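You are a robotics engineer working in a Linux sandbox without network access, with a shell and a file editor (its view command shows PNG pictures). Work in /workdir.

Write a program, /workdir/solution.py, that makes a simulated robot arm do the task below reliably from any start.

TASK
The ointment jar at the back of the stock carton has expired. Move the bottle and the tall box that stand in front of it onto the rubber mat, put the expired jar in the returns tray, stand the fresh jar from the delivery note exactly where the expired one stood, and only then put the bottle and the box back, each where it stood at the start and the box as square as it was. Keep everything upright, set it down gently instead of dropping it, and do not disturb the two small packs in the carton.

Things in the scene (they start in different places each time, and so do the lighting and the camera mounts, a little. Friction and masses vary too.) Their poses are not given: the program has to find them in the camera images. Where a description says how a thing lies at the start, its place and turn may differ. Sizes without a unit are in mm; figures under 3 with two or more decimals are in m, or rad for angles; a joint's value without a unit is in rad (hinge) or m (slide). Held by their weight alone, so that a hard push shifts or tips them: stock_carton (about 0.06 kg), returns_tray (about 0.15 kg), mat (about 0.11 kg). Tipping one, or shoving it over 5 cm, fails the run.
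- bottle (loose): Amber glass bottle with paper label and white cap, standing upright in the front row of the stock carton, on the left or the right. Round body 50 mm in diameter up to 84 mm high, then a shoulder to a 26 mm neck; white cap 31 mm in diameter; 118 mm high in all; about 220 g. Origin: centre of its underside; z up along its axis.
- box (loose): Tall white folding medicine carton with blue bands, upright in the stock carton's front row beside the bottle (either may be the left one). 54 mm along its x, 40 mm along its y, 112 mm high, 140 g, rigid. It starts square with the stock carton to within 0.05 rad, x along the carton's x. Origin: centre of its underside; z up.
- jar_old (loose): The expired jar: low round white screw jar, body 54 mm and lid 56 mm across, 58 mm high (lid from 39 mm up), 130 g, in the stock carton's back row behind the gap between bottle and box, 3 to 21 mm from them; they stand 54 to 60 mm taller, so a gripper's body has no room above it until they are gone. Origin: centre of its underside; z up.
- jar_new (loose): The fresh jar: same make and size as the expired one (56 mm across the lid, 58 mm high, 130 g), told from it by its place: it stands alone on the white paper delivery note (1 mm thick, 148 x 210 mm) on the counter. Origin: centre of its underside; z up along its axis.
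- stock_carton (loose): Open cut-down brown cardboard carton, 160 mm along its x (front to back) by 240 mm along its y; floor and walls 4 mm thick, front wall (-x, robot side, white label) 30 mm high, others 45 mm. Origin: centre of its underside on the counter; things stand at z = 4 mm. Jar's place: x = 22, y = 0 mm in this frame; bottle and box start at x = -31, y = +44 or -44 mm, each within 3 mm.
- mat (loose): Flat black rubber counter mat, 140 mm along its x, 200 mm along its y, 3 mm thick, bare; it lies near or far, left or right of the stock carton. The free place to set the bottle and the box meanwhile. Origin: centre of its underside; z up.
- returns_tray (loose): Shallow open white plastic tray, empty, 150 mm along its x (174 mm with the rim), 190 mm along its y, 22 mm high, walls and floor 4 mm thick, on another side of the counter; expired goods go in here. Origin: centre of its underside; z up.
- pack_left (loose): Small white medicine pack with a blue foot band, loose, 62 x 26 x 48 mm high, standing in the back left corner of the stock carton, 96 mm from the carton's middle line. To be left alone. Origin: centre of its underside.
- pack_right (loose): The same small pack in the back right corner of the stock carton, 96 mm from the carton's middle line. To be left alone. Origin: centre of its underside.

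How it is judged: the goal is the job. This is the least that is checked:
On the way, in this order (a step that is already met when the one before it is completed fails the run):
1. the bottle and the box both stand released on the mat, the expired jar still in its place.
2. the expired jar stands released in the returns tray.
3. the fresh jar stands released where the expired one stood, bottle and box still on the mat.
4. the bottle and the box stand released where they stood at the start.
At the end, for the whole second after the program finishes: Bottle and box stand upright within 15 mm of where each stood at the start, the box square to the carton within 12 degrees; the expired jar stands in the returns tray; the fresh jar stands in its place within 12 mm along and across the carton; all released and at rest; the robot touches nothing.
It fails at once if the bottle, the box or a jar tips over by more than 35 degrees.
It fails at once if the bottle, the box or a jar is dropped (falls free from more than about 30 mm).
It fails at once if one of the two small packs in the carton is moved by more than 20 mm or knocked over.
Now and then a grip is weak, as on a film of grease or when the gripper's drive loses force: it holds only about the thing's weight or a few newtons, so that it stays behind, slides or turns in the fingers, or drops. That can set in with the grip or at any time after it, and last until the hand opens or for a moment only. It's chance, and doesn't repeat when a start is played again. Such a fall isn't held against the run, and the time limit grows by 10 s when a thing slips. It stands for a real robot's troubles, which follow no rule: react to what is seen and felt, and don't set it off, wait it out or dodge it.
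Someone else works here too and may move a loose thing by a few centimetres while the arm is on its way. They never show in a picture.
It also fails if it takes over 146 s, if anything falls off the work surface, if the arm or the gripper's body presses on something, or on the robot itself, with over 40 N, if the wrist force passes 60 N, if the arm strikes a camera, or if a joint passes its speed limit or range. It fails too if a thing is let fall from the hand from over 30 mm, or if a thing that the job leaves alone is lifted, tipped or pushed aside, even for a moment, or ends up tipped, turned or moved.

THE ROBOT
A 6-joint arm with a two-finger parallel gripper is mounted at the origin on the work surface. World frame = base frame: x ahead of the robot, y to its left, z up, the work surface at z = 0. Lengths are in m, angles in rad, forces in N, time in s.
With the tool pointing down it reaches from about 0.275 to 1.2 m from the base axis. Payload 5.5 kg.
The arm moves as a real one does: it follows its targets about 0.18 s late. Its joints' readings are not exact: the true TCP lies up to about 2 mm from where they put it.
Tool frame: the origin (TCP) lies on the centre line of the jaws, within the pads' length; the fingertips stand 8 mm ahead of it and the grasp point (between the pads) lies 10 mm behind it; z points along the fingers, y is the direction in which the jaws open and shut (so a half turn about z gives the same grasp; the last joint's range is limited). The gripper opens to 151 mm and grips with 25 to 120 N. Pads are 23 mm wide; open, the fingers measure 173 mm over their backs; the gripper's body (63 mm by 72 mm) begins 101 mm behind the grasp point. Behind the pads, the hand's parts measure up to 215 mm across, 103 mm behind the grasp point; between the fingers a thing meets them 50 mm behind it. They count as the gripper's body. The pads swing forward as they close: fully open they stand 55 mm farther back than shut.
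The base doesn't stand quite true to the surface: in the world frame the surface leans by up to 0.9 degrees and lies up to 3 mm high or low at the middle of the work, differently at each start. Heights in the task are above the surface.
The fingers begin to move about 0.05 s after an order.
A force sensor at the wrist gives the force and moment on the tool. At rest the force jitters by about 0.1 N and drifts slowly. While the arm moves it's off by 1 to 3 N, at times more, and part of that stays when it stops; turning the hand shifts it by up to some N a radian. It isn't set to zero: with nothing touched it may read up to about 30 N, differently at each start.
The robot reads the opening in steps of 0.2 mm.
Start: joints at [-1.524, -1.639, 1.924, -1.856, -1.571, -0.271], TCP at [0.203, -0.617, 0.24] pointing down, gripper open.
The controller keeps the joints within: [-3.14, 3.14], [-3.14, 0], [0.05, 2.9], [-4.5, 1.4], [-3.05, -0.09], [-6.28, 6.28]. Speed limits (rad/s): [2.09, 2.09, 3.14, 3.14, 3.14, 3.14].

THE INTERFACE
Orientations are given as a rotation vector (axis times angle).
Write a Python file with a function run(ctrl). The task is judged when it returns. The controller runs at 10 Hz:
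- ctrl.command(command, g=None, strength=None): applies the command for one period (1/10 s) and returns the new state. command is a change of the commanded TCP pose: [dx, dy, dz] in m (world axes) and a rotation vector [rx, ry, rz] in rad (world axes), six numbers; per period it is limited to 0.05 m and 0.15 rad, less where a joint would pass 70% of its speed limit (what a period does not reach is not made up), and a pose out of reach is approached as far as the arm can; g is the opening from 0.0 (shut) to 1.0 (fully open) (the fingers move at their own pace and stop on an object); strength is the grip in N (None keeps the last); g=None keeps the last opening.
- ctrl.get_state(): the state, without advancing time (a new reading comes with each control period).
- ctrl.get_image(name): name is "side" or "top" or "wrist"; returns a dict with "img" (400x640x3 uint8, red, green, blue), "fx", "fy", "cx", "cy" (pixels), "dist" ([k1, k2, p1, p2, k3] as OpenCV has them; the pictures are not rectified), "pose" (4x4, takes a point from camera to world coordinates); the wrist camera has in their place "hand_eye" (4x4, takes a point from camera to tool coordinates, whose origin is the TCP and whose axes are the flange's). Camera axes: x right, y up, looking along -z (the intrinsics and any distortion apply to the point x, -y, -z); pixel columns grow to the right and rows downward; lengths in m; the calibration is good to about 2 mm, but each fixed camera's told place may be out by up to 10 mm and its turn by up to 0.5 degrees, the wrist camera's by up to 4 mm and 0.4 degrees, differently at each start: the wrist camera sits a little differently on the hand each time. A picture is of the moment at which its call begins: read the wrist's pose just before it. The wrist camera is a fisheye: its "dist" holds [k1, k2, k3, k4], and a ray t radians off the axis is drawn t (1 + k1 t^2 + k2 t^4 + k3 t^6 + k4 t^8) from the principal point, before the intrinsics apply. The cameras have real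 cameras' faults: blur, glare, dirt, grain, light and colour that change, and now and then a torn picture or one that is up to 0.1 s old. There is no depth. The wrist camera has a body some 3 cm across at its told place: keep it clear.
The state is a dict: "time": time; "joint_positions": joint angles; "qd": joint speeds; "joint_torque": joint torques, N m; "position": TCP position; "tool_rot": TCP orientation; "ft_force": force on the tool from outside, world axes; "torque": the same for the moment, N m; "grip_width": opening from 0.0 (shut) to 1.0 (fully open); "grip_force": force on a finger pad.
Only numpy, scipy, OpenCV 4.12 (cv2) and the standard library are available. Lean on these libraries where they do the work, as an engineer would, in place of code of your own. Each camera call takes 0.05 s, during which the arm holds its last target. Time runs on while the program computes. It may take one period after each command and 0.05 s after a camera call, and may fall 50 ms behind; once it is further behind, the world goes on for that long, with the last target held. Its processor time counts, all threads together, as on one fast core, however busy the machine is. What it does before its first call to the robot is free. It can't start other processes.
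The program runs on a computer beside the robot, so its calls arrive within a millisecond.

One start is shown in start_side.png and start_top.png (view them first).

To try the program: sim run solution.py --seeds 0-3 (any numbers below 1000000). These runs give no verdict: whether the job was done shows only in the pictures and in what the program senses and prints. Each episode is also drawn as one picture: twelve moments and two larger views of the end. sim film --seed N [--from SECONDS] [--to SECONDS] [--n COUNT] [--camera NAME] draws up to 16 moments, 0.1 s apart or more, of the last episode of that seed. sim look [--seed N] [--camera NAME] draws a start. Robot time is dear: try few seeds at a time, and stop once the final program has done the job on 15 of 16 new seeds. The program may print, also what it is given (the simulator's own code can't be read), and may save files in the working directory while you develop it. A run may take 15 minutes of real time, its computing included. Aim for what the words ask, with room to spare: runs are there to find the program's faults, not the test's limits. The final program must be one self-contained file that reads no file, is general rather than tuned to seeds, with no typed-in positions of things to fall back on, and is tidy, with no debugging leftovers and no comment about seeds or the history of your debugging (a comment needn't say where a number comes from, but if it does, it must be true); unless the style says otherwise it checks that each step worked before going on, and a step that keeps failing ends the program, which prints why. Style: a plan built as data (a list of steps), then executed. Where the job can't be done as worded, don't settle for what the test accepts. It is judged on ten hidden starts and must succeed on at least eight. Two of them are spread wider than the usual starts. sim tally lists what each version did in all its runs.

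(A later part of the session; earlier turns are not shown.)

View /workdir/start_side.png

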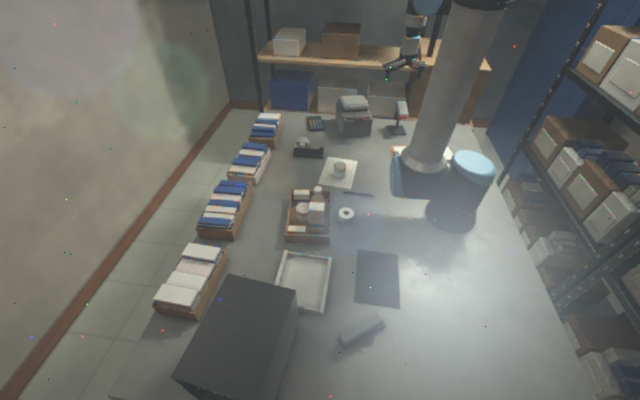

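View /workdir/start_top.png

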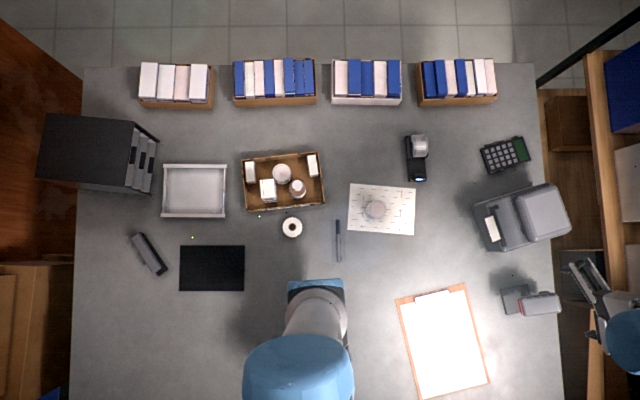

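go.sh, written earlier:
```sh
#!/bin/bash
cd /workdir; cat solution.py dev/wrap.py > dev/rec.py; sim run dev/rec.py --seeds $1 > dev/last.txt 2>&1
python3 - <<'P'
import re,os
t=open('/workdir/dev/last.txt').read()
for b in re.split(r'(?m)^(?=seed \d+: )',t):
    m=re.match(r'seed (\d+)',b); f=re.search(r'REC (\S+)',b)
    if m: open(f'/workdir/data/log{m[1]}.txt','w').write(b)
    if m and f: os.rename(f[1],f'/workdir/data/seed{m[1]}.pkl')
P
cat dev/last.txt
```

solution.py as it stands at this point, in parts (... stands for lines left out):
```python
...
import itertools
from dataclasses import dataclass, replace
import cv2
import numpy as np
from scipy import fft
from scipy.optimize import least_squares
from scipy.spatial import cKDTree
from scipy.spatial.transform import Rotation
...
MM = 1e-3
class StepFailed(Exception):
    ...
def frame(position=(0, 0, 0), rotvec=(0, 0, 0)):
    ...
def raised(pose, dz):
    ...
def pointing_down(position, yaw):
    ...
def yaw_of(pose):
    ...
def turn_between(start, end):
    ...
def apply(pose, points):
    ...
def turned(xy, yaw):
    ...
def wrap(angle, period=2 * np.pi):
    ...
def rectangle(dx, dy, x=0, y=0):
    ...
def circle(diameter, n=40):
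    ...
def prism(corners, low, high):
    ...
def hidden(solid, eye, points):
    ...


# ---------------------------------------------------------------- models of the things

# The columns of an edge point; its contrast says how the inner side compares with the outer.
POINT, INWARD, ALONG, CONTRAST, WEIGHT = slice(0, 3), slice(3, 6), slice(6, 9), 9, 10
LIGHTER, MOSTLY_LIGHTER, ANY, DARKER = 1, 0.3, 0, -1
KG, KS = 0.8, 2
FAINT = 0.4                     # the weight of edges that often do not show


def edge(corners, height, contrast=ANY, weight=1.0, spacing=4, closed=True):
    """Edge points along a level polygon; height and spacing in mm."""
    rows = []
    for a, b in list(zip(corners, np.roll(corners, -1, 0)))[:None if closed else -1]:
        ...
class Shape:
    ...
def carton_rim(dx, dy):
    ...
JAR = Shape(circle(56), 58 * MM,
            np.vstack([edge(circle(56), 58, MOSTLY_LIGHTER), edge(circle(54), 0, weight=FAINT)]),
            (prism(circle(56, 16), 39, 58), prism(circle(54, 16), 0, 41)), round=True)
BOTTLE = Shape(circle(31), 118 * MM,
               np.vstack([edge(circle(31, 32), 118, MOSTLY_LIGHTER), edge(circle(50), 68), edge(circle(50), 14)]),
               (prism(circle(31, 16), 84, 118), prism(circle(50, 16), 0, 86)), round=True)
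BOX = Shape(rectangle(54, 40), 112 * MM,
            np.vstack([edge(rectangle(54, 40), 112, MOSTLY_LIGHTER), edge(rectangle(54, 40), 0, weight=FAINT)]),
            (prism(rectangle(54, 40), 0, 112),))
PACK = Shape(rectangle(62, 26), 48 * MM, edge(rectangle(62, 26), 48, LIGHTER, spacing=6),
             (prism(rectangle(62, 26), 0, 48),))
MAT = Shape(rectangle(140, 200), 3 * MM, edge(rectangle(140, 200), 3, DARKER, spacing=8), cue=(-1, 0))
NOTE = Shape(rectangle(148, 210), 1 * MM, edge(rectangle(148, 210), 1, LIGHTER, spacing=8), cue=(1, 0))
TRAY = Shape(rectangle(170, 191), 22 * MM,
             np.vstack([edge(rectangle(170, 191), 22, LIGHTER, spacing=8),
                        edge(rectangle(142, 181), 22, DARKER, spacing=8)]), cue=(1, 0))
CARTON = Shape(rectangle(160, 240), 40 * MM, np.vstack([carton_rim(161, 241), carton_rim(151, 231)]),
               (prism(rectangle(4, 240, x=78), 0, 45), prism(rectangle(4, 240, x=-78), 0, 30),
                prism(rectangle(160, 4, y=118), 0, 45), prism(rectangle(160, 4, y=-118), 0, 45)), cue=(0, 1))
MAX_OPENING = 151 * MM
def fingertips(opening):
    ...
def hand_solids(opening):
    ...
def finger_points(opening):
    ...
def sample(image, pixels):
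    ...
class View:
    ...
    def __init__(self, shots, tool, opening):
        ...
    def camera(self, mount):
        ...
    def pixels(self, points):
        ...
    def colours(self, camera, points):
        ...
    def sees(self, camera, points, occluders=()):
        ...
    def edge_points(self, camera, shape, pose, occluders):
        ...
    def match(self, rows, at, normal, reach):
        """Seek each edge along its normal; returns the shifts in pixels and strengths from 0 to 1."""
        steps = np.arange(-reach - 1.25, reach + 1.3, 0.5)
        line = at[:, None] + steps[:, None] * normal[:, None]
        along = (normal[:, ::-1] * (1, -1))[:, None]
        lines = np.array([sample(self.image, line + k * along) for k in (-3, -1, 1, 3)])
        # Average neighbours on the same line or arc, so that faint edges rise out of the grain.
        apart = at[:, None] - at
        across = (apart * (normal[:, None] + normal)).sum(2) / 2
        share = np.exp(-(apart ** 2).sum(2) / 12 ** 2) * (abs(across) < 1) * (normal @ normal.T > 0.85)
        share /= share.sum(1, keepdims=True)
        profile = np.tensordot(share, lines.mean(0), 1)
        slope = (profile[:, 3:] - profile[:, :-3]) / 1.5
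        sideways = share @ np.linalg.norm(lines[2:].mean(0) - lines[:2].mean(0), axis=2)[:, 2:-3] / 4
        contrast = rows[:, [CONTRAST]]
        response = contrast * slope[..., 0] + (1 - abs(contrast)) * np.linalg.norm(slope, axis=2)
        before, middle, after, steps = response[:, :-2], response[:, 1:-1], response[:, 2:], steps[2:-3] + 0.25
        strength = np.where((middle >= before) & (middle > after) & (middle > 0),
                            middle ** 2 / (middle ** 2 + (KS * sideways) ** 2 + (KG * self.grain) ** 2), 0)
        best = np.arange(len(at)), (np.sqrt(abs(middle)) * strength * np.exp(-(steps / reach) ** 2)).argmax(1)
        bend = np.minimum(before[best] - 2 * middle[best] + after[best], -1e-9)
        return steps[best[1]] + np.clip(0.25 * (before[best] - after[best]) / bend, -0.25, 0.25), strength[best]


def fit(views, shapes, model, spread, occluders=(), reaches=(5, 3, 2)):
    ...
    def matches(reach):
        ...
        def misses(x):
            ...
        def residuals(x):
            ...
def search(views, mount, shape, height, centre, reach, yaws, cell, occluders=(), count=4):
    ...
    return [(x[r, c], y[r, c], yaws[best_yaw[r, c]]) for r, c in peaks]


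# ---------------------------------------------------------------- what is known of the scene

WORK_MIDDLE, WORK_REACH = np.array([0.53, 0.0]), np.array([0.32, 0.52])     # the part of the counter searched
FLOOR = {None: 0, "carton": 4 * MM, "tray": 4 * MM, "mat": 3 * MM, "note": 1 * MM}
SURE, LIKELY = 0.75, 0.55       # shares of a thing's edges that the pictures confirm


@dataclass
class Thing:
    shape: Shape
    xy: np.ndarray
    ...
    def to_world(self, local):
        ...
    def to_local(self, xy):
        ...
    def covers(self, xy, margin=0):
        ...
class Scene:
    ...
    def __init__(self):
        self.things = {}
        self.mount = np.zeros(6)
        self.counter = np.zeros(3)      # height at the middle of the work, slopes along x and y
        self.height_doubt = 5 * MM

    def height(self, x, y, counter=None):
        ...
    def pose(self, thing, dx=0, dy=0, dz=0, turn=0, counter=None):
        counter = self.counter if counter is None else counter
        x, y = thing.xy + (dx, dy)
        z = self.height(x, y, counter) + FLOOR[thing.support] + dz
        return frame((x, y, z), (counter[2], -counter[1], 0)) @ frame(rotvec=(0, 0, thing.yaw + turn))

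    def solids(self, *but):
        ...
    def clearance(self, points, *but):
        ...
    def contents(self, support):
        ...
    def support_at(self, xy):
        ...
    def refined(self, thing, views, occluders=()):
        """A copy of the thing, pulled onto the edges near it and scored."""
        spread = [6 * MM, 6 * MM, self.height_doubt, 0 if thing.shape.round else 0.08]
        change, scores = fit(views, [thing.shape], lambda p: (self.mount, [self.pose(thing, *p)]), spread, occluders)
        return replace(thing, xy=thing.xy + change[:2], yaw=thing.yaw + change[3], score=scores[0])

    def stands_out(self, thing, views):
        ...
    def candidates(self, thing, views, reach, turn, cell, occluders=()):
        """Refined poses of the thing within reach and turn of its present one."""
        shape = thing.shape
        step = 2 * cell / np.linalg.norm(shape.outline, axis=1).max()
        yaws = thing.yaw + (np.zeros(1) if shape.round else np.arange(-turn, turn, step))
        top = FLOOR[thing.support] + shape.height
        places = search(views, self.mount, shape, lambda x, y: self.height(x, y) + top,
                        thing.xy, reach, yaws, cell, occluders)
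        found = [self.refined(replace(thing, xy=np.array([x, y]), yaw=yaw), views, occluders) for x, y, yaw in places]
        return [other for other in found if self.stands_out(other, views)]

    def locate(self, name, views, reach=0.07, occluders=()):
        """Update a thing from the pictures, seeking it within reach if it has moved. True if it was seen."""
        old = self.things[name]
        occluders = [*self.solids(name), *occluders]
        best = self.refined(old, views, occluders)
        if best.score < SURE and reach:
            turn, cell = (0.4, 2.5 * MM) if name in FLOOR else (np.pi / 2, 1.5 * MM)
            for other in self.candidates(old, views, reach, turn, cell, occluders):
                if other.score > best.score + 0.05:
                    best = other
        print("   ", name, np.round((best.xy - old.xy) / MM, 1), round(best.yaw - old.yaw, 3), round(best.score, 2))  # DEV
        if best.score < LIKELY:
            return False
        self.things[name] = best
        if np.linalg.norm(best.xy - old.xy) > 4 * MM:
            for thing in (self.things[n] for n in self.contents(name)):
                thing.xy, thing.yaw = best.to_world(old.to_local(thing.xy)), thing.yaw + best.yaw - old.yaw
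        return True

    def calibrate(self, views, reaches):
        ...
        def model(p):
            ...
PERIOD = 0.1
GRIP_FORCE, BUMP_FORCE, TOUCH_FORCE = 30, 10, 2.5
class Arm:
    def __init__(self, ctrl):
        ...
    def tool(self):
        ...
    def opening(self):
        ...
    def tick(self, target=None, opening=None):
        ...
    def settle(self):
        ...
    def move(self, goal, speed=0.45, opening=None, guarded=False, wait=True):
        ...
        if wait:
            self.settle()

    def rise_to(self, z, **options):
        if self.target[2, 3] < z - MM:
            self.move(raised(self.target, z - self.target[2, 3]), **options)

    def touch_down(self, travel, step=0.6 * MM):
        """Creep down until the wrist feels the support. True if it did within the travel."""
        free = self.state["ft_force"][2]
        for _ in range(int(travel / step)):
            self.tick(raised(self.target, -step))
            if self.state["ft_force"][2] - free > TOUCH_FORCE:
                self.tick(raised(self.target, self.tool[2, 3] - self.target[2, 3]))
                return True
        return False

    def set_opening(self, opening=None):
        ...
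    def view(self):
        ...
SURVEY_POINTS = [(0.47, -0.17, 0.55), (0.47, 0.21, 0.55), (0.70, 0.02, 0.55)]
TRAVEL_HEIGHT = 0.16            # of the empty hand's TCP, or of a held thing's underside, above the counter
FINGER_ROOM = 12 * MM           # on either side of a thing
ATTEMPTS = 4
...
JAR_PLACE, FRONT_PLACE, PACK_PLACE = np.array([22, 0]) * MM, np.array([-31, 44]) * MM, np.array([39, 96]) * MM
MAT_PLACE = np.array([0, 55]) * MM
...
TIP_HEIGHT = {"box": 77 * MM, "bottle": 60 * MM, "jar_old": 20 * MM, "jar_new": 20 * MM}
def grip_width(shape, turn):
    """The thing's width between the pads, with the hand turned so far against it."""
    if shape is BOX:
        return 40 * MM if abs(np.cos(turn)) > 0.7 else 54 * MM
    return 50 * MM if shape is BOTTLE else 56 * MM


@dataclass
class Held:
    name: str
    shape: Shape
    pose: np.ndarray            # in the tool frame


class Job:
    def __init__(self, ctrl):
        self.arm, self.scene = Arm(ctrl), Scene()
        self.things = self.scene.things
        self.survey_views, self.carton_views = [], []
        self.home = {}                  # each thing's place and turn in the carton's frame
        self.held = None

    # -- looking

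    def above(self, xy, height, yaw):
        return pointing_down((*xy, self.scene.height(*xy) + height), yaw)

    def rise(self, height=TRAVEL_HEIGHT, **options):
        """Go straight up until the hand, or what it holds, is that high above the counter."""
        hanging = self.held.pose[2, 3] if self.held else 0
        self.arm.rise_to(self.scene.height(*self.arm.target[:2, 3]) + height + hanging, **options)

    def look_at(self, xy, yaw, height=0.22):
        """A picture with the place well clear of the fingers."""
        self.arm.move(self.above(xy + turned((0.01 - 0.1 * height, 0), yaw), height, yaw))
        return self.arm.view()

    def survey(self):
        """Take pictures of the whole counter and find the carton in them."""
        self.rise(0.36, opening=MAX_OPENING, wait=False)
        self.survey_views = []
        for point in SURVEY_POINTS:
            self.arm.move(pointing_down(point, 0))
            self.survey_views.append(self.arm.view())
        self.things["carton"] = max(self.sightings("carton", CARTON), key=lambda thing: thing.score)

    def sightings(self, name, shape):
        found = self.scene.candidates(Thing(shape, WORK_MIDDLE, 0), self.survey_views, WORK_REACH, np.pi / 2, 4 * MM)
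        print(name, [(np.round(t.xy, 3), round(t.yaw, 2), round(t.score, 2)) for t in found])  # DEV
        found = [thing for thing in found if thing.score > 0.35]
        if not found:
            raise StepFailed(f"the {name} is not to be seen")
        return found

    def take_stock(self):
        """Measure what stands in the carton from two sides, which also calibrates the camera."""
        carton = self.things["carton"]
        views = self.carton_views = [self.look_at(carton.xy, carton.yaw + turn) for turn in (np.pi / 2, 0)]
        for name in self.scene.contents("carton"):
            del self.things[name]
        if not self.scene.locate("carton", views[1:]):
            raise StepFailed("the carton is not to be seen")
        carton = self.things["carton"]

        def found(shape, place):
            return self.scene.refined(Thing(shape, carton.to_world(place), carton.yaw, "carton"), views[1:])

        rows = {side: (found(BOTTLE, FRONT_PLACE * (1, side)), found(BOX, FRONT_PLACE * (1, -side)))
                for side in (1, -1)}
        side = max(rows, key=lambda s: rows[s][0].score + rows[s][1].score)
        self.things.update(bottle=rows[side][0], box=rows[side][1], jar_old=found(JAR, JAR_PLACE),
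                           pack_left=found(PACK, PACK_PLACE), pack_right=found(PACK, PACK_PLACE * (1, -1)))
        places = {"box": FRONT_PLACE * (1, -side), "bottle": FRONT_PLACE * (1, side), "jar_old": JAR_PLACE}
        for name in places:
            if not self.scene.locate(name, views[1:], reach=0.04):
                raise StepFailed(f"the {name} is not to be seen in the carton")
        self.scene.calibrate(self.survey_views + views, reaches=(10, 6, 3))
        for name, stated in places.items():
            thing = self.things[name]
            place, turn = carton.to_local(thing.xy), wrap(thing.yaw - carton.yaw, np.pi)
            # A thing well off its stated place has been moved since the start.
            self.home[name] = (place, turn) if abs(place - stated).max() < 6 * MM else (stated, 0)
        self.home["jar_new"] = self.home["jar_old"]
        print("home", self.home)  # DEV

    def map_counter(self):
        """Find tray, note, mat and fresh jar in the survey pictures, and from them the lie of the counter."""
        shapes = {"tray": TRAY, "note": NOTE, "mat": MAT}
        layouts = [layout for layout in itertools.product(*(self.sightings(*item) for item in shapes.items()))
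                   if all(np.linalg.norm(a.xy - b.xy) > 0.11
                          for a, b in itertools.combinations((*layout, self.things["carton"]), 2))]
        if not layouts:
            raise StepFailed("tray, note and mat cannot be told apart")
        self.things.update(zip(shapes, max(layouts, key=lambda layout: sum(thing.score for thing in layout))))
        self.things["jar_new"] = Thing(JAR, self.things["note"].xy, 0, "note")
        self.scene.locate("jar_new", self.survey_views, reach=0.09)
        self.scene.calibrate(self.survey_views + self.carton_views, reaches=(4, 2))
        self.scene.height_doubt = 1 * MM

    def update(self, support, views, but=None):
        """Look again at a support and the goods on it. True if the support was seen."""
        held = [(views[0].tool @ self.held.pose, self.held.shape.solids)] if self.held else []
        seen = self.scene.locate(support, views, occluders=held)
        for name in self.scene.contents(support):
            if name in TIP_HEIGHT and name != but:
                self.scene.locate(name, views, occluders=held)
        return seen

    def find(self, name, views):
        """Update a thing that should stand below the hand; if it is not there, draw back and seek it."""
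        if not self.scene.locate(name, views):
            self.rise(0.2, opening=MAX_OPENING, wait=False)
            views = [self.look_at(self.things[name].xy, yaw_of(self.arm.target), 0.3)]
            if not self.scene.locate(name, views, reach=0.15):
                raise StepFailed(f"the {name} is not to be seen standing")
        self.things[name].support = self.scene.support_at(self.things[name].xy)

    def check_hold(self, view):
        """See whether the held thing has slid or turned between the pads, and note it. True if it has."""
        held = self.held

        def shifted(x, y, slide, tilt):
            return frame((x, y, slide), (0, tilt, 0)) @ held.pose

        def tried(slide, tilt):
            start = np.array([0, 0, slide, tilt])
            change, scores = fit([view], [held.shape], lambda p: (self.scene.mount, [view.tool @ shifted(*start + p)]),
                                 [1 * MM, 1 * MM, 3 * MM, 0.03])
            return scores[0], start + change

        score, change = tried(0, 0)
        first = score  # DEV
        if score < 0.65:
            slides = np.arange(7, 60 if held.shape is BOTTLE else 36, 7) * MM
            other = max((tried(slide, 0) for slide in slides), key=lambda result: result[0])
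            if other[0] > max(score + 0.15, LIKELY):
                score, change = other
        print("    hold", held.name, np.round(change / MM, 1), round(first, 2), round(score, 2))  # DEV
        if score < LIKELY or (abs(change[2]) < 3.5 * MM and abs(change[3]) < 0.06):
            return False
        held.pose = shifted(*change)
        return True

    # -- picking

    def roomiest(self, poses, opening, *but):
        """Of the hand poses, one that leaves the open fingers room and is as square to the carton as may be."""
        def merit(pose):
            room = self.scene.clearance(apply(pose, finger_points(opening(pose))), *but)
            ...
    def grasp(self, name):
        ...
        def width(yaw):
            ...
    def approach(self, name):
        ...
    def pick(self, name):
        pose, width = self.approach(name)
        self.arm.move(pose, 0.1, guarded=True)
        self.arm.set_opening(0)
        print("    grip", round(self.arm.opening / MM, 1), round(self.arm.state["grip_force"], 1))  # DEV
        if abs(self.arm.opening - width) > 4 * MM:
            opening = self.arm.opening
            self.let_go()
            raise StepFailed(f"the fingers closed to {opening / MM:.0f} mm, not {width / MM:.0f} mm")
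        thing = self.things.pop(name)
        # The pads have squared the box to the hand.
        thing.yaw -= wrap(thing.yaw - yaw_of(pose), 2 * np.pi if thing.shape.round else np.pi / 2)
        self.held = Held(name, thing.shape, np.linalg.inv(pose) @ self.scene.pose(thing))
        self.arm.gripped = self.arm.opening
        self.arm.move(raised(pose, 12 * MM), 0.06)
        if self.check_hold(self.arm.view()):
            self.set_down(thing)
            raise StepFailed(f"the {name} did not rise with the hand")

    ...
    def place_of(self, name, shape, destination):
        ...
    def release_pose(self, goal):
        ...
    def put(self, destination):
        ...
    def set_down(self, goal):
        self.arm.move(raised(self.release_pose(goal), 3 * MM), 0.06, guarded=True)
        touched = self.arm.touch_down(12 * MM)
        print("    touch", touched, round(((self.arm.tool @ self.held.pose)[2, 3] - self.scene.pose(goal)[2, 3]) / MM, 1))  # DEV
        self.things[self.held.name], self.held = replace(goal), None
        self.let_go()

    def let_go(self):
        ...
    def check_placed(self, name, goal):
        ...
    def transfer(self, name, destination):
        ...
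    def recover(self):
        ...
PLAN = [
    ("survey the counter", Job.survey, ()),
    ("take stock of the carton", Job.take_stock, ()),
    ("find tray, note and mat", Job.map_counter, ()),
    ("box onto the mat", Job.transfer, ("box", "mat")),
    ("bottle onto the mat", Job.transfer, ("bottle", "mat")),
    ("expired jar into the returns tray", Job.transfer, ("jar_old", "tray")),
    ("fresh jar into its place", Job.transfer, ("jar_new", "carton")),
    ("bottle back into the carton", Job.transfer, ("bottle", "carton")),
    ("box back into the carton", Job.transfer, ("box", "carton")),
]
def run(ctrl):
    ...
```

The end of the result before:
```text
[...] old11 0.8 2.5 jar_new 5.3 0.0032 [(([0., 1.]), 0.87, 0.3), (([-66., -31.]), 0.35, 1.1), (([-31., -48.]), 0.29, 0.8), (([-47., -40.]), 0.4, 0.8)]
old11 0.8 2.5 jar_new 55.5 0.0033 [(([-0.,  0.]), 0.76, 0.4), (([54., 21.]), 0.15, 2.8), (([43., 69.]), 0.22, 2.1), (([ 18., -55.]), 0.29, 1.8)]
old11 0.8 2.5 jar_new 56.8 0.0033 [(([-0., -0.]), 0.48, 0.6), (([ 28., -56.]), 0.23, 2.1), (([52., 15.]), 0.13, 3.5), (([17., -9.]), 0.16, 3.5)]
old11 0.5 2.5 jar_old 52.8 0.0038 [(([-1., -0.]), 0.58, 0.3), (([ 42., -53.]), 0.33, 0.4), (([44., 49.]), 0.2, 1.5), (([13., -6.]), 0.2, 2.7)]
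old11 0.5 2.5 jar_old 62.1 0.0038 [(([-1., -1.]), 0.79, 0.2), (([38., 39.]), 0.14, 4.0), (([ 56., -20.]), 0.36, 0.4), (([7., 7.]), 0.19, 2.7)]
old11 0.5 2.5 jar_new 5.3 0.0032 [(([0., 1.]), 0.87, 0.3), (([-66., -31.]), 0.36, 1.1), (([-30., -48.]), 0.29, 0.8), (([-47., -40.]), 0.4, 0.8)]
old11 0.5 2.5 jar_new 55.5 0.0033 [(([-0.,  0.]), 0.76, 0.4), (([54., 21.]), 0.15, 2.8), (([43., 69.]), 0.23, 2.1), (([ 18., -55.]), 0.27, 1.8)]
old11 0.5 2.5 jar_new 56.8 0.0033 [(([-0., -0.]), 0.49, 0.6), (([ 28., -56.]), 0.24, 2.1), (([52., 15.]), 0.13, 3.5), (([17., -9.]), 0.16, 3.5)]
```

```bash
cd /workdir; python3 - <<'E'
s=open('solution.py').read()
def R(a,b,n=1):
    global s
    assert s.count(a)>=1,a
    s=s.replace(a,b)
R("KG, KS = 0.8, 2\n","")
R("(KS * sideways) ** 2 + (KG * self.grain) ** 2","(1.5 * sideways) ** 2 + (0.8 * self.grain) ** 2")
R("SURE, LIKELY = 0.75, 0.55       # shares of a thing's edges that the pictures confirm",
"""# The share of a thing's edges that the pictures must confirm: to look no further, to believe that
# it has moved, and to believe that it is still where it was.
SURE, LIKELY, PLAUSIBLE = 0.72, 0.56, 0.44""")
R("""        return replace(thing, xy=thing.xy + change[:2], yaw=thing.yaw + change[3], score=scores[0])
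""","""        thing = replace(thing, xy=thing.xy + change[:2], yaw=thing.yaw + change[3], score=scores[0])
        if thing.shape.round:
            thing.score /= 1 + (self.roughness(thing, views, occluders) / 0.025) ** 2
        return thing

    def roughness(self, thing, views, occluders):
        \"\"\"The fine detail on a round top: a lid has next to none, unlike a tape roll or printed paper.\"\"\"
        radius = 0.75 * thing.shape.outline.max()
        x, y = np.meshgrid(*[np.arange(-radius, radius, MM)] * 2)
        points = apply(self.pose(thing), np.dstack([x, y, np.full_like(x, thing.shape.height)]))
        detail = [0]
        for view in views:
            camera = view.camera(self.mount)
            seen = view.sees(camera, points.reshape(-1, 3), occluders).reshape(x.shape) & (np.hypot(x, y) < radius)
            colours = view.colours(camera, points)
            fine = np.linalg.norm(colours - cv2.GaussianBlur(colours, (0, 0), 3), axis=2)
            detail.extend(fine[seen] / colours[..., 0].mean())
        return np.sqrt(np.mean(np.square(detail)))
""")
R("""                if other.score > best.score + 0.05:
                    best = other
""","""                if other.score > max(best.score + 0.08, LIKELY):
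                    best = other
""")
R("""        if best.score < LIKELY:
            return False
        self.things[name] = best""","""        if best.score < PLAUSIBLE:
            return False
        self.things[name] = best""")
R("        self.height_doubt = 5 * MM\n","        self.height_doubt = 5 * MM\n        self.floor = dict(FLOOR)\n")
R("FLOOR[thing.support]","self.floor[thing.support]")
R("""            views = [self.look_at(self.things[name].xy, yaw_of(self.arm.target), 0.3)]
""","""            xy, yaw = self.things[name].xy, yaw_of(self.arm.target)
            views = [self.look_at(xy + turned((0, side * 0.07), yaw), yaw, 0.3) for side in (1, -1)]
""")
a=s.index("    def check_hold"); b=s.index("    # -- picking")
s=s[:a]+'''    def measure_hold(self, view):
        """How far the held thing has slid and turned between the pads, and whether the picture is clear on it."""
        held = self.held

        def tried(slide):
            start = np.array([0, 0, slide, 0])
            change, scores = fit([view], [held.shape],
                                 lambda p: (self.scene.mount, [view.tool @ held.shifted(start + p)]),
                                 [1 * MM, 1 * MM, 3 * MM, 0.03])
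            return start + change, scores[0]

        change, score = tried(0)
        first = score  # DEV
        if score < 0.65:
            slides = np.arange(7, 60 if held.shape is BOTTLE else 36, 7) * MM
            other = max(map(tried, slides), key=lambda result: result[1])
            if other[1] > max(score + 0.15, LIKELY):
                change, score = other
        print("    hold", held.name, np.round(change / MM, 1), round(first, 2), round(score, 2))  # DEV
        return change, score > LIKELY

    def check_hold(self, view):
        """Note it if the held thing has slid or turned between the pads. True if it has."""
        change, clear = self.measure_hold(view)
        change -= self.held.as_first_seen
        if not clear or (abs(change[2]) < 4.5 * MM and abs(change[3]) < 0.07):
            return False
        self.held.pose = self.held.shifted(change)
        return True

'''+s[b:]
R("""    pose: np.ndarray            # in the tool frame
""","""    pose: np.ndarray            # in the tool frame
    as_first_seen: np.ndarray = 0   # the shift that the camera reported before the thing was lifted

    def shifted(self, shift):
        x, y, slide, tilt = shift
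        return frame((x, y, slide), (0, tilt, 0)) @ self.pose
""")
R("""        self.arm.move(raised(pose, 12 * MM), 0.06)
""","""        shift, clear = self.measure_hold(self.arm.view())
        if clear:
            self.held.as_first_seen = shift
        self.arm.move(raised(pose, 14 * MM), 0.06)
""")
R("""        self.arm.move(raised(self.release_pose(goal), 3 * MM), 0.06, guarded=True)
        touched = self.arm.touch_down(12 * MM)
""","""        self.arm.move(raised(self.release_pose(goal), 5 * MM), 0.06, guarded=True)
        touched = self.arm.touch_down(14 * MM)
        early = (self.arm.tool @ self.held.pose)[2, 3] - self.scene.pose(goal)[2, 3]
""")
R("""        self.things[self.held.name], self.held = replace(goal), None
""","""        if touched and goal.support != "carton" and not self.scene.contents(goal.support):
            self.scene.floor[goal.support] += np.clip(early, -3 * MM, 3 * MM)
        self.things[self.held.name], self.held = replace(goal), None
""")
R("step=0.6 * MM","step=0.7 * MM")
open('solution.py','w').write(s)
E
./go.sh 5,6,9,11 | sed 's/array//g'
```

```text
seed 5: stopped at 146.01 s: out of time (146.01 s, 6.11 s of it while the program computed)
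  peaks (forces smoothed over 0.04 s; joint_speed as a share of its limit): {'wrist_N': 26.56, 'joint_speed': 0.46}
  printed:
    carton [(([ 0.623, -0.072]), -0.08, 0.74), (([ 0.621, -0.108]), -0.07, 0.48), (([ 0.664, -0.114]), 1.53, 0.42)]
       7.2 s  done: survey the counter
        carton [-2.2 -0.3] 0.001 0.87
        box [ 0. -0.] -0.002 0.99
        bottle [-0.  0.] 0.0 0.42
      12.7 s  take stock of the carton: the bottle is not to be seen in the carton
        carton [-0.  0.] -0.0 0.88
        box [ 0. -0.] -0.001 0.99
        bottle [-0.  0.] 0.0 0.47
        jar_old [-0.  0.] 0.0 0.74
    mount [-0.0006  0.0045 -0.0014 -0.0026 -0.0035  0.0083] counter [-0.0028 -0.0046  0.0112] {'carton': 0.66, 'bottle': 0.8, 'box': 0.88, 'jar_old': 0.95, 'pack_left': 0.99, 'pack_right': 0.89}
    home {'box': (([-0.0297,  0.043 ]), -0.04983774183147016), 'bottle': (([-0.0335, -0.0407]), 0.011363491072962084), 'jar_old': (([0.0217, 0.0014]), 0.011363491072962084), 'jar_new': (([0.0217, 0.0014]), 0.011363491072962084)}
      17.7 s  done: take stock of the carton
    tray [(([ 0.519, -0.318]), -0.04, 0.89), (([0.486, 0.344]), 1.41, 0.25), (([ 0.54 , -0.319]), -0.04, 0.55), (([0.451, 0.439]), -1.05, 0.17)]
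    note [(([0.511, 0.361]), -0.16, 0.99), (([ 0.527, -0.328]), -0.04, 0.51), (([ 0.506, -0.328]), -0.04, 0.54), (([ 0.528, -0.347]), -0.04, 0.67)]
    mat [(([0.304, 0.338]), -0.07, 0.98), (([ 0.61, -0.16]), 1.48, 0.62), (([0.336, 0.366]), 1.49, 0.52), (([0.33 , 0.306]), 1.5, 0.45)]
        jar_new [-4.8 20.1] 0.0 0.95
    mount [-0.0011  0.0051 -0.0003 -0.0013 -0.0027  0.0089] counter [-0.002   0.0042  0.0113] {'carton': 0.94, 'bottle': 0.82, 'box': 0.87, 'jar_old': 0.95, 'pack_left': 0.96, 'pack_right': 0.93, 'tray': 0.86, 'note': 0.99, 'mat': 0.98, 'jar_new': 0.95}
      17.7 s  done: find tray, note and mat
        carton [ 0.1 -0. ] 0.001 0.97
        bottle [-0.3 -0.2] 0.0 0.58
        jar_old [-0.2 -0.2] 0.0 0.74
        box [-0.2  0. ] -0.005 0.97
        box [-0. -0.] -0.004 0.92
        grip 39.2 30.2
        hold box [-0.6 -0.6  0.7 -2.7] 0.83 0.83
        hold box [-0.4 -0.6  0.5  0.7] 0.83 0.83
        hold box [ 0.3 -0.4 -0.9 -2.2] 0.83 0.83
        mat [-0.2  0.8] -0.0 0.98
        hold box [ 0.1 -0.4 -0.5 -1. ] 0.82 0.82
        mat [0.1 0. ] 0.0 1.0
        touch True 2.2
        box [ 1.2 -0.5] 0.009 0.99
      33.9 s  done: box onto the mat
        carton [-0.1  0. ] 0.0 0.93
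        jar_old [-0.1  0.5] 0.0 0.9
        bottle [0.2 0.4] 0.0 0.53
        bottle [-0.2 -0.1] 0.0 0.5
        grip 48.7 31.7
        hold bottle [ 0.1 -0.5  0.7 -1.6] 0.83 0.83
        hold bottle [ 0.  -0.5  1.  -0.1] 0.8 0.8
        hold bottle [ 0.5 -0.4  0.2  0.9] 0.82 0.82
        mat [-0.  -0.1] 0.001 0.98
        box [-0.3  0.1] 0.0 0.99
        hold bottle [ 0.4 -0.5  0.4 -1.5] 0.8 0.8
        mat [0.2 0.1] -0.001 0.97
        box [0.6 0.1] -0.007 0.98
        touch True 0.4
        bottle [1.4 0.1] 0.0 0.32
        bottle [1.4 0.1] 0.0 0.77
      53.2 s  done: bottle onto the mat
        carton [ 0.1 -0. ] -0.001 0.97
        jar_old [-0.4 -0.1] 0.0 0.91
        jar_old [0.1 0.1] 0.0 0.52
        grip 55.1 31.5
        hold jar_old [-1.  -0.9  3.1  3.4] 0.84 0.84
        hold jar_old [-0.9 -0.9  3.1  5.3] 0.81 0.81
        hold jar_old [-0.7 -0.9  2.2  3.6] 0.74 0.74
        tray [-1.3 -0.3] -0.001 0.8
        hold jar_old [-0.9 -1.   3.3 12. ] 0.67 0.67
        tray [ 0.5 -0.3] 0.001 0.69
        touch True 0.4
        jar_old [0.1 0.3] 0.0 0.56
      67.7 s  done: expired jar into the returns tray
        jar_new [-0.2  0.8] 0.0 0.76
        jar_new [0.1 1. ] 0.0 0.57
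        grip 55.1 31.4
        hold jar_new [-0.1 -0.8  1.4 11.5] 0.67 0.67
        hold jar_new [-0.3 -0.9  1.1  2. ] 0.74 0.74
        hold jar_new [-0.3 -0.8  0.3 -1.7] 0.82 0.82
        carton [ 0.2 -0.1] 0.0 0.97
        hold jar_new [-0.4 -0.8  1.   0.9] 0.7 0.7
        carton [-0.4 -0.3] -0.0 0.9
        touch True -1.2
        jar_new [1.1 0.3] 0.0 0.93
      83.9 s  done: fresh jar into its place
        mat [-0.1 -0. ] 0.0 1.0
        box [-0.4 -0. ] 0.011 0.98
        bottle [-0. -0.] 0.0 0.42
        bottle [ 0.  -0.1] 0.0 0.79
        mat [-0.1 -0. ] -0.0 1.0
        box [-0.1 -0. ] 0.001 0.98
        bottle [-0.2  0. ] 0.0 0.42
        bottle [-0.  0.] 0.0 0.79
        mat [ 0. -0.] 0.0 1.0
        box [ 0. -0.] 0.0 0.98
        bottle [-0.1  0. ] 0.0 0.42
        bottle [-0. -0.] 0.0 0.78
        mat [0. 0.] 0.0 1.0
        box [0. 0.] 0.0 0.98
        bottle [-0.1  0. ] 0.0 0.42
        bottle [0. 0.] 0.0 0.79
        mat [-0.  0.] 0.0 1.0
        box [-0. -0.] 0.001 0.98
        bottle [-0.1  0. ] 0.0 0.42
        bottle [ 0. -0.] 0.0 0.79
        mat [-0.  0.] 0.0 1.0
        box [-0.  0.] -0.001 0.98
        bottle [-0.2  0.1] 0.0 0.42
        bottle [0. 0.] 0.0 0.79
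        mat [0. 0.] -0.0 1.0
        box [0. 0.] -0.0 0.98
        bottle [-0.2  0.1] 0.0 0.42
        bottle [-0. -0.] 0.0 0.79
        mat [ 0. -0.] 0.0 1.0
        box [ 0. -0.] 0.0 0.98
        bottle [-0.2  0. ] 0.0 0.42
        bottle [-0. -0.] 0.0 0.79
     123.9 s  bottle back into the carton: the bottle does not stay where it was seen
        mat [0. 0.] -0.0 1.0
        box [0. 0.] 0.0 0.98
        bottle [-0.1  0.1] 0.0 0.42
        bottle [ 0. -0.] 0.0 0.79
        mat [-0. -0.] 0.0 1.0
        box [-0. -0.] -0.001 0.98
        bottle [-0.2  0.1] 0.0 0.42
        bottle [-0.  0.] 0.0 0.78
        mat [ 0. -0.] -0.0 1.0
        box [ 0. -0.] 0.0 0.98
        bottle [-0.2  0. ] 0.0 0.42
        bottle [-0.  0.] 0.0 0.79
        mat [0. 0.] 0.0 1.0
        box [0. 0.] 0.0 0.98
        bottle [-0.2  0. ] 0.0 0.42
        bottle [ 0. -0.] 0.0 0.79
        mat [-0.  0.] -0.0 1.0
        box [-0.  0.] -0.0 0.98
        bottle [-0.2  0. ] 0.0 0.42
seed 6: ran (100.53 s, 4.38 s of it while the program computed)
  peaks (forces smoothed over 0.04 s; joint_speed as a share of its limit): {'wrist_N': 19.9, 'joint_speed': 0.44}
  printed:
    carton [(([0.674, 0.058]), -0.04, 0.71), (([0.673, 0.021]), -0.04, 0.46), (([0.706, 0.051]), -1.49, 0.27), (([0.707, 0.012]), -1.6, 0.44)]
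       7.1 s  done: survey the counter
        carton [ 0.2 -1.2] 0.007 0.74
        box [0. 0.] -0.0 0.99
        bottle [-0.  0.] 0.0 0.83
        jar_old [0. 0.] 0.0 0.99
    mount [-0.0011  0.0018  0.0025  0.0014 -0.0021  0.0139] counter [ 0.0018 -0.0101  0.0057] {'carton': 0.67, 'bottle': 0.81, 'box': 0.96, 'jar_old': 0.99, 'pack_left': 0.99, 'pack_right': 0.99}
    home {'box': (([-0.0338, -0.0421]), -0.012039322082606496), 'bottle': (([-0.0329,  0.0439]), 0.011447587939737103), 'jar_old': (([ 0.0221, -0.0004]), 0.011447587939737103), 'jar_new': (([ 0.0221, -0.0004]), 0.011447587939737103)}
      12.6 s  done: take stock of the carton
    tray [(([0.37 , 0.246]), 0.06, 0.95), (([ 0.704, -0.182]), -0.04, 0.27)]
    note [(([ 0.403, -0.209]), 0.22, 0.83), (([0.377, 0.255]), 0.05, 0.49), (([0.351, 0.253]), 0.05, 0.45), (([0.379, 0.228]), 0.06, 0.49)]
    mat [(([ 0.546, -0.275]), -0.03, 0.99), (([ 0.854, -0.442]), 0.06, 0.72), (([ 0.575, -0.306]), 1.54, 0.51)]
        jar_new [-2.4  1.5] 0.0 0.86
    mount [-0.0012  0.0023  0.003   0.0022 -0.0017  0.0143] counter [ 0.002  -0.0043  0.0025] {'carton': 0.84, 'bottle': 0.82, 'box': 0.95, 'jar_old': 0.99, 'pack_left': 0.99, 'pack_right': 0.99, 'tray': 0.95, 'note': 0.82, 'mat': 0.99, 'jar_new': 0.88}
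      12.6 s  done: find tray, note and mat
        carton [ 0. -0.] 0.0 0.96
        bottle [-0.4  0.3] 0.0 0.86
        jar_old [-0.4 -0.1] 0.0 0.96
        box [-0.3  0. ] 0.003 0.98
        box [-0.2 -0.1] 0.003 0.97
        grip 39.2 30.8
        hold box [-0.5 -0.   1.4 -3.7] 0.78 0.78
        hold box [-0.6 -0.1  1.5 -1.1] 0.79 0.79
        hold box [ 0.   0.   0.4 -2.3] 0.66 0.66
        mat [-0.8 -0.8] 0.0 1.0
        hold box [-0.2 -0.   0.6 -1.8] 0.68 0.68
        mat [-0.2  0.1] -0.001 1.0
        touch True 1.2
        box [ 1.6 -0.2] -0.01 0.94
      28.2 s  done: box onto the mat
        carton [-0. -0.] -0.0 0.96
        jar_old [0.  0.1] 0.0 0.97
        bottle [ 0.  -0.4] 0.0 0.78
        bottle [-0.1  0.2] 0.0 0.78
        grip 48.4 32.0
        hold bottle [-0.1  0.   0.9 -4.1] 0.83 0.83
        hold bottle [-0.1 -0.   0.9 -2.4] 0.73 0.73
        hold bottle [ 0.3  0.  -0.4 -0.5] 0.65 0.65
        mat [0.3 0. ] -0.001 0.98
        box [-0.   0.4] 0.006 0.99
        hold bottle [-0.4 -0.2  1.4  0.5] 0.72 0.72
        mat [-0.1  0.1] 0.002 0.99
        box [0.6 0.8] 0.003 0.99
        touch True 0.3
        bottle [ 1.4 -0.2] 0.0 0.84
      42.4 s  done: bottle onto the mat
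        carton [ 0. -0.] -0.0 0.92
        jar_old [-0.3 -0.2] 0.0 0.97
        jar_old [-0.5  0.2] 0.0 0.98
        grip 55.1 31.7
        hold jar_old [-1.  -0.3  3.2 -3.2] 0.91 0.91
        hold jar_old [-0.7 -0.3  2.8 -0.4] 0.91 0.91
        hold jar_old [-1.2 -0.4  3.2  1.4] 0.9 0.9
        tray [-1.   1.3] 0.002 0.95
        hold jar_old [-1.  -0.5  4.4 23.7] 0.75 0.75
        tray [ 0.2 -0.5] 0.001 0.67
        touch True 2.7
        jar_old [ 2.3 -0.6] 0.0 0.72
      56.3 s  done: expired jar into the returns tray
        jar_new [-1.6 -0.5] 0.0 0.82
        jar_new [-1.1  0.3] 0.0 0.77
        grip 55.1 30.5
        hold jar_new [ 0.1 -0.5  2.2 10.8] 0.75 0.75
        hold jar_new [ 0.2 -0.5  2.1  9.7] 0.68 0.68
        hold jar_new [ 0.6 -0.2  0.5  8.6] 0.77 0.77
        carton [0.1 0.1] -0.001 0.95
        hold jar_new [ 0.6 -0.2  0.2 -3.8] 0.9 0.9
        carton [-0.4  0. ] 0.001 0.96
        touch True -2.1
        jar_new [ 2.5 -0.2] 0.0 0.96
      71.5 s  done: fresh jar into its place
        mat [-0.1 -0. ] -0.001 1.0
        box [-0.7 -0.8] -0.004 0.99
        bottle [-0.1  0.1] 0.0 0.82
        bottle [-0.2  0.1] 0.0 0.76
        grip 48.4 30.3
        hold bottle [ 0.1  0.2 -0.9 -9.9] 0.66 0.66
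        hold bottle [  0.3   0.4  -2.  -13.3] 0.66 0.66
        hold bottle [-0.2  0.1  0.6 -4.4] 0.82 0.82
        carton [ 0.8 -0. ] 0.001 0.95
        jar_new [0.3 0.1] 0.0 0.98
        hold bottle [ -0.1   0.   -0.2 -11.5] 0.75 0.75
        carton [-0.3  0.1] -0.001 0.98
        jar_new [-0.2  0.2] 0.0 0.95
        touch True 0.5
        bottle [-0.7 -0.1] 0.0 0.7
      85.2 s  done: bottle back into the carton
        mat [-0.  -0.2] -0.0 1.0
        box [ 0.  -0.4] -0.006 0.94
        box [-0.1 -0.1] 0.003 0.92
        grip 39.2 30.3
        hold box [ -1.    0.    0.3 -12.6] 0.67 0.67
        hold box [-0.9 -0.   0.7 -9.5] 0.72 0.72
        hold box [-1.   0.   0.  -7.7] 0.72 0.72
        carton [ 0.2 -0.4] -0.001 0.93
        jar_new [ 0.1 -0.7] 0.0 0.96
        bottle [ 0.3 -0.1] 0.0 0.8
        hold box [-1.4 -0.1  1.4 -4.4] 0.67 0.67
        carton [-0.1  0.2] 0.001 0.97
        jar_new [-0.2  0.3] 0.0 0.94
        bottle [-0.2  0.2] 0.0 0.85
        touch True 0.5
        box [-0.6 -0.1] 0.003 0.97
      98.9 s  done: box back into the carton
    REC /workdir/data/r_789454.pkl
seed 9: stopped at 146.01 s: out of time (146.01 s, 7.75 s of it while the program computed)
  peaks (forces smoothed over 0.04 s; joint_speed as a share of its limit): {'wrist_N': 21.57, 'joint_speed': 0.43}; upsets: ['mat was moved 22 mm at 25.1 s']
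  printed:
    carton [(([0.596, 0.024]), 0.13, 0.68), (([0.592, 0.062]), 0.13, 0.46), (([ 0.6  , -0.008]), 0.11, 0.48)]
       7.2 s  done: survey the counter
        carton [-2.8 -1. ] -0.002 0.75
        box [ 0.2 -0.1] -0.001 0.79
        bottle [0. 0.] 0.0 0.81
        jar_old [0. 0.] 0.0 0.8
    mount [-0.001   0.0012 -0.0006 -0.0058 -0.0048  0.0115] counter [-0.0009 -0.0123 -0.0081] {'carton': 0.63, 'bottle': 0.88, 'box': 0.92, 'jar_old': 0.96, 'pack_left': 0.98, 'pack_right': 0.94}
    home {'box': (([-0.0289,  0.0483]), -0.040614551422938794), 'bottle': (([-0.0305, -0.0428]), 0.01370576874130447), 'jar_old': (([0.0217, 0.0013]), 0.01370576874130447), 'jar_new': (([0.0217, 0.0013]), 0.01370576874130447)}
      12.7 s  done: take stock of the carton
    tray [(([ 0.555, -0.296]), -0.07, 0.89), (([ 0.524, -0.305]), 1.51, 0.31), (([ 0.586, -0.309]), 1.5, 0.29), (([ 0.526, -0.283]), 1.5, 0.31)]
    note [(([ 0.399, -0.228]), 0.23, 0.82), (([ 0.565, -0.306]), -0.07, 0.68), (([ 0.563, -0.326]), -0.06, 0.64), (([ 0.567, -0.276]), -0.07, 0.65)]
    mat [(([0.475, 0.291]), 0.07, 1.0), (([ 0.599, -0.065]), -1.44, 0.45), (([ 0.623, -0.03 ]), 0.12, 0.35)]
        jar_new [-12.2 -27. ] 0.0 0.77
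    mount [-0.0013  0.0016  0.0006 -0.005  -0.0045  0.0112] counter [ 0.0001 -0.0106 -0.0053] {'carton': 0.87, 'bottle': 0.89, 'box': 0.91, 'jar_old': 0.97, 'pack_left': 0.92, 'pack_right': 0.94, 'tray': 0.84, 'note': 0.81, 'mat': 1.0, 'jar_new': 0.74}
      12.7 s  done: find tray, note and mat
        carton [0.2 0.1] 0.001 0.97
        bottle [-0.3 -0.2] 0.0 0.65
        jar_old [-0.2 -0.1] 0.0 0.84
        box [0.2 0. ] -0.0 0.9
        box [-0.  0.] -0.003 0.98
        grip 39.2 30.8
        hold box [-0.1  0.1 -0.6 -2.4] 0.87 0.87
        hold box [ 0.   0.1 -0.9  0. ] 0.88 0.88
        hold box [  0.1   0.2  -1.9 -14.3] 0.82 0.82
        mat [0.  1.4] 0.0 0.98
        hold box [ 0.3  0.3 -1.7 -8.1] 0.82 0.82
        mat [-19.1 -10.8] -0.0 1.0
        hold box [  0.2   0.2  -1.9 -12.4] 0.82 0.82
        mat [ 0.2 -0. ] 0.0 1.0
        hold box [ 0.4  0.3 -1.8 -7.9] 0.82 0.82
        mat [-0.2 -0.1] -0.0 1.0
        touch True 0.2
        box [ 1.6 -0.2] 0.003 0.99
      32.9 s  done: box onto the mat
        carton [-0.1 -0. ] 0.0 0.93
        jar_old [-0.2  0.5] 0.0 0.97
        bottle [0.2 0.1] 0.0 0.39
        bottle [0.2 0.2] 0.0 0.81
        carton [0. 0.] 0.0 0.94
        jar_old [-0.  0.] 0.0 0.97
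        bottle [-0.  -0.1] 0.0 0.39
        bottle [-0.  0.] 0.0 0.81
        carton [-0.  -0.1] -0.0 0.96
        jar_old [-0.  0.] 0.0 0.97
        bottle [-0.  -0.1] 0.0 0.39
        bottle [ 0. -0.] 0.0 0.81
        carton [ 0. -0.] -0.0 0.96
        jar_old [0. 0.] 0.0 0.97
        bottle [-0.1 -0.1] 0.0 0.39
        bottle [-0.  0.] 0.0 0.81
        carton [0.  0.1] -0.0 0.94
        jar_old [0. 0.] 0.0 0.97
        bottle [-0.  -0.1] 0.0 0.39
        bottle [-0.  -0.1] 0.0 0.81
        carton [-0. -0.] 0.0 0.95
        jar_old [-0. -0.] 0.0 0.97
        bottle [-0.  -0.1] 0.0 0.39
        bottle [-0.   0.1] 0.0 0.81
        carton [ 0. -0.] -0.0 0.95
        jar_old [ 0. -0.] 0.0 0.97
        bottle [-0.  -0.1] 0.0 0.39
        bottle [-0.  -0.1] 0.0 0.8
        carton [0. 0.] -0.0 0.94
        jar_old [-0. -0.] 0.0 0.97
        bottle [ 0. -0.] 0.0 0.39
        bottle [-0.   0.1] 0.0 0.81
      72.1 s  bottle onto the mat: the bottle does not stay where it was seen
        carton [-0.  -0.1] 0.0 0.95
        jar_old [-0. -0.] 0.0 0.97
        bottle [-0.  -0.2] 0.0 0.38
        bottle [-0.  0.] 0.0 0.81
        carton [0.1 0. ] 0.0 0.96
        jar_old [0.  0.1] 0.0 0.97
        bottle [ 0.  -0.2] 0.0 0.39
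        bottle [ 0. -0.] 0.0 0.81
        carton [-0. -0.] -0.0 0.93
        jar_old [-0. -0.] 0.0 0.97
        bottle [-0.  -0.2] 0.0 0.39
        bottle [-0.1 -0.1] 0.0 0.8
        carton [-0.  0.] -0.0 0.95
        jar_old [-0.  0.] 0.0 0.97
        bottle [ 0.  -0.1] 0.0 0.38
        bottle [0. 0.] 0.0 0.8
        carton [ 0. -0.] 0.0 0.95
        jar_old [-0. -0.] 0.0 0.97
        bottle [-0.  -0.1] 0.0 0.38
        bottle [-0. -0.] 0.0 0.79
        carton [-0.   0.1] 0.0 0.94
        jar_old [-0.  0.] 0.0 0.97
        bottle [-0. -0.] 0.0 0.38
        bottle [0. 0.] 0.0 0.81
        carton [ 0. -0.] -0.0 0.95
        jar_old [ 0.1 -0. ] 0.0 0.97
        bottle [-0.  -0.1] 0.0 0.39
        bottle [-0. -0.] 0.0 0.8
        carton [ 0. -0.] -0.0 0.95
        jar_old [ 0. -0.] 0.0 0.97
        bottle [ 0.1 -0.1] 0.0 0.39
        bottle [ 0.1 -0. ] 0.0 0.8
     111.2 s  bottle onto the mat: the bottle does not stay where it was seen
        carton [-0.  0.] 0.0 0.94
        jar_old [-0.  0.] 0.0 0.97
        bottle [-0. -0.] 0.0 0.39
        bottle [-0.   0.1] 0.0 0.8
        carton [-0.  -0.1] -0.0 0.96
        jar_old [-0.  -0.1] 0.0 0.97
        bottle [-0.  -0.2] 0.0 0.38
        bottle [0. 0.] 0.0 0.8
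        carton [-0.  0.] 0.0 0.94
        jar_old [-0. -0.] 0.0 0.97
        bottle [-0.  -0.2] 0.0 0.38
        bottle [-0.  0.] 0.0 0.81
        carton [ 0. -0.] -0.0 0.96
        jar_old [0. 0.] 0.0 0.97
        bottle [-0.  -0.2] 0.0 0.37
        bottle [0. 0.] 0.0 0.81
        carton [-0.  0.] 0.0 0.95
        jar_old [-0.  0.] 0.0 0.97
        bottle [-0.1 -0.2] 0.0 0.39
        bottle [-0.  -0.1] 0.0 0.8
        carton [ 0.1 -0. ] -0.0 0.96
        jar_old [0.1 0. ] 0.0 0.97
        bottle [ 0.  -0.1] 0.0 0.39
        bottle [ 0. -0.] 0.0 0.81
        carton [-0.   0.1] 0.0 0.94
        jar_old [-0. -0.] 0.0 0.97
        bottle [ 0.  -0.1] 0.0 0.39
        bottle [-0. -0.] 0.0 0.79
seed 11: ran (99.0 s, 5.85 s of it while the program computed)
  peaks (forces smoothed over 0.04 s; joint_speed as a share of its limit): {'wrist_N': 24.66, 'joint_speed': 0.46}
  printed:
    carton [(([ 0.675, -0.079]), -0.18, 0.77), (([ 0.669, -0.113]), -0.18, 0.52), (([ 0.709, -0.126]), 1.39, 0.43)]
       7.2 s  done: survey the counter
        carton [-2.3  0.6] 0.0 0.84
        box [ 0. -0.] -0.001 0.99
        bottle [-0.  0.] 0.0 0.84
        jar_old [ 0. -0.] 0.0 0.82
    mount [-0.0003 -0.0003 -0.0022 -0.0001 -0.0086  0.0106] counter [-0.002   0.0033 -0.0024] {'carton': 0.76, 'bottle': 0.88, 'box': 0.98, 'jar_old': 0.99, 'pack_left': 0.99, 'pack_right': 0.92}
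    home {'box': (([-0.0312,  0.0439]), -0.03977565432631813), 'bottle': (([-0.033 , -0.0425]), 0.011989027461379642), 'jar_old': (([ 0.0219, -0.0003]), 0.011989027461379642), 'jar_new': (([ 0.0219, -0.0003]), 0.011989027461379642)}
      12.6 s  done: take stock of the carton
    tray [(([ 0.569, -0.329]), 0.0, 0.95), (([ 0.569, -0.3  ]), 0.01, 0.55), (([ 0.608, -0.318]), -1.57, 0.27), (([0.645, 0.262]), -0.44, 0.45)]
    note [(([0.637, 0.269]), -0.44, 1.0), (([ 0.581, -0.339]), -0.0, 0.49), (([ 0.581, -0.314]), 0.0, 0.52), (([ 0.556, -0.339]), 0.0, 0.4)]
    mat [(([ 0.408, -0.173]), -0.06, 1.0), (([ 0.411, -0.117]), -0.06, 0.63), (([ 0.404, -0.236]), -0.06, 0.51), (([ 0.853, -0.435]), 0.02, 0.56)]
        jar_new [-11.6 -17. ] 0.0 0.89
    mount [-0.0002 -0.0002 -0.0025  0.0001 -0.0088  0.0106] counter [-0.0024  0.011  -0.004 ] {'carton': 0.89, 'bottle': 0.88, 'box': 0.98, 'jar_old': 0.99, 'pack_left': 0.99, 'pack_right': 0.92, 'tray': 0.96, 'note': 1.0, 'mat': 0.99, 'jar_new': 0.87}
      12.6 s  done: find tray, note and mat
        carton [-0.2  0.2] -0.001 0.96
        bottle [-0.3 -0.1] 0.0 0.87
        jar_old [-0.2  0. ] 0.0 0.83
        box [ 0.2 -0.2] 0.003 0.99
        box [-0.1  0. ] -0.003 0.99
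        grip 39.2 30.8
        hold box [-0.5 -0.   0.5 -3.3] 0.83 0.83
        hold box [-0.4  0.   0.3 -3.9] 0.83 0.83
        hold box [-0.2  0.  -0.4 -0.1] 0.88 0.88
        mat [-0.3 -0.3] -0.001 1.0
        hold box [-0.1  0.1 -0.3 -0.7] 0.86 0.86
        mat [0.1 0. ] 0.001 1.0
        touch True 2.0
        box [ 1.1 -0.5] -0.003 0.99
      29.2 s  done: box onto the mat
        carton [-0. -0.] 0.0 0.94
        jar_old [-0.1  0.1] 0.0 0.83
        bottle [0.1 0.5] 0.0 0.88
        bottle [0.1 0.1] 0.0 0.9
        grip 48.2 32.3
        hold bottle [ 0.1  0.1  0.3 -4.5] 0.85 0.85
        hold bottle [ 0.2  0.2  0.3 -3.1] 0.86 0.86
        hold bottle [ 0.3  0.2 -0.1  4.5] 0.89 0.89
        mat [-0.2 -0.1] 0.001 0.96
        box [-0.3 -0. ] 0.005 0.99
        hold bottle [ 0.3  0.1 -0.2 -2.6] 0.9 0.9
        mat [-0.   0.1] -0.001 0.96
        box [-0.2  0.3] -0.007 0.98
        touch True -0.1
        bottle [ 1.3 -0.3] 0.0 0.85
      42.6 s  done: bottle onto the mat
        carton [ 0.3 -0.2] 0.0 0.93
        jar_old [-0.5  0. ] 0.0 0.96
        jar_old [-0.6  0.1] 0.0 0.93
        grip 55.1 31.7
        hold jar_old [-0.7 -0.2  3.8 -1.9] 0.84 0.84
        hold jar_old [-0.4 -0.2  3.5  4.8] 0.84 0.84
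        hold jar_old [-0.  -0.3  2.   1.6] 0.88 0.88
        tray [-0.5 -0.1] 0.0 0.97
        hold jar_old [-0.3 -0.4  3.2 10.1] 0.82 0.82
        tray [0.1 0. ] -0.002 0.69
        touch True 1.1
        jar_old [ 0.9 -0.1] 0.0 0.64
      56.2 s  done: expired jar into the returns tray
        jar_new [-0.2  0.4] 0.0 0.79
        jar_new [-0.3 -0.7] 0.0 0.59
        grip 55.1 31.7
        hold jar_new [-0.5 -0.2  4.  -4.4] 0.64 0.64
        hold jar_new [-0.7 -0.1  2.2 14.1] 0.66 0.66
        hold jar_new [-0.7 -0.1  1.6  5.5] 0.81 0.81
        carton [ 0.2 -0. ] -0.0 0.99
        hold jar_new [-0.8 -0.1  2.2  4.9] 0.75 0.75
        carton [-0.3  0.1] -0.0 0.97
        touch True 0.1
        jar_new [ 0.5 -0.4] 0.0 0.96
      71.2 s  done: fresh jar into its place
        mat [-0. -0.] -0.0 0.99
        box [ 0.1 -0.3] 0.006 0.99
        bottle [0.  0.1] 0.0 0.81
        bottle [-0.   0.1] 0.0 0.82
        grip 48.2 32.0
        hold bottle [ 0.2  0.1 -0.2 -7.7] 0.85 0.85
        hold bottle [ 0.2  0.1 -0.1 -5. ] 0.87 0.87
        hold bottle [0.1 0.2 0.1 2.8] 0.88 0.88
        carton [ 0.4 -0.3] 0.001 0.97
        jar_new [ 0.4 -0.2] 0.0 0.95
        hold bottle [-0.3  0.1  1.1  1. ] 0.9 0.9
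        carton [0.1 0.1] 0.0 0.93
        jar_new [ 0.1 -0.1] 0.0 0.77
        touch True 0.6
        bottle [0.3 0. ] 0.0 0.88
      84.6 s  done: bottle back into the carton
        mat [0.1 0.1] 0.001 0.99
        box [0.4 0. ] -0.004 0.99
        box [-0.1  0.1] -0.001 0.99
        grip 39.2 30.6
        hold box [-0.4  0.1 -0.1 -4.9] 0.87 0.87
        hold box [-0.3  0.1 -0.3 -3.6] 0.85 0.85
        hold box [-0.5  0.1 -0.1 -7. ] 0.86 0.86
        carton [-0.2  0.1] -0.0 0.94
        jar_new [-0.2  0.5] 0.0 0.83
        bottle [-0.  -0.6] 0.0 0.8
        hold box [-0.6  0.1  0.2 -4.3] 0.8 0.8
        carton [0.1 0.1] -0.001 0.89
        jar_new [ 0.1 -0. ] 0.0 0.79
        bottle [-0.1  0.2] 0.0 0.87
        touch True 0.4
        box [ 0.1 -0.1] 0.007 0.99
      97.5 s  done: box back into the carton
    REC /workdir/data/r_1160441.pkl
seed 5 drawn, picture: /workdir/pics/film_12_5.png
seed 6 drawn, picture: /workdir/pics/film_12_6.png
seed 9 drawn, picture: /workdir/pics/film_12_9.png
seed 11 drawn, picture: /workdir/pics/film_12_11.png
4 run
```

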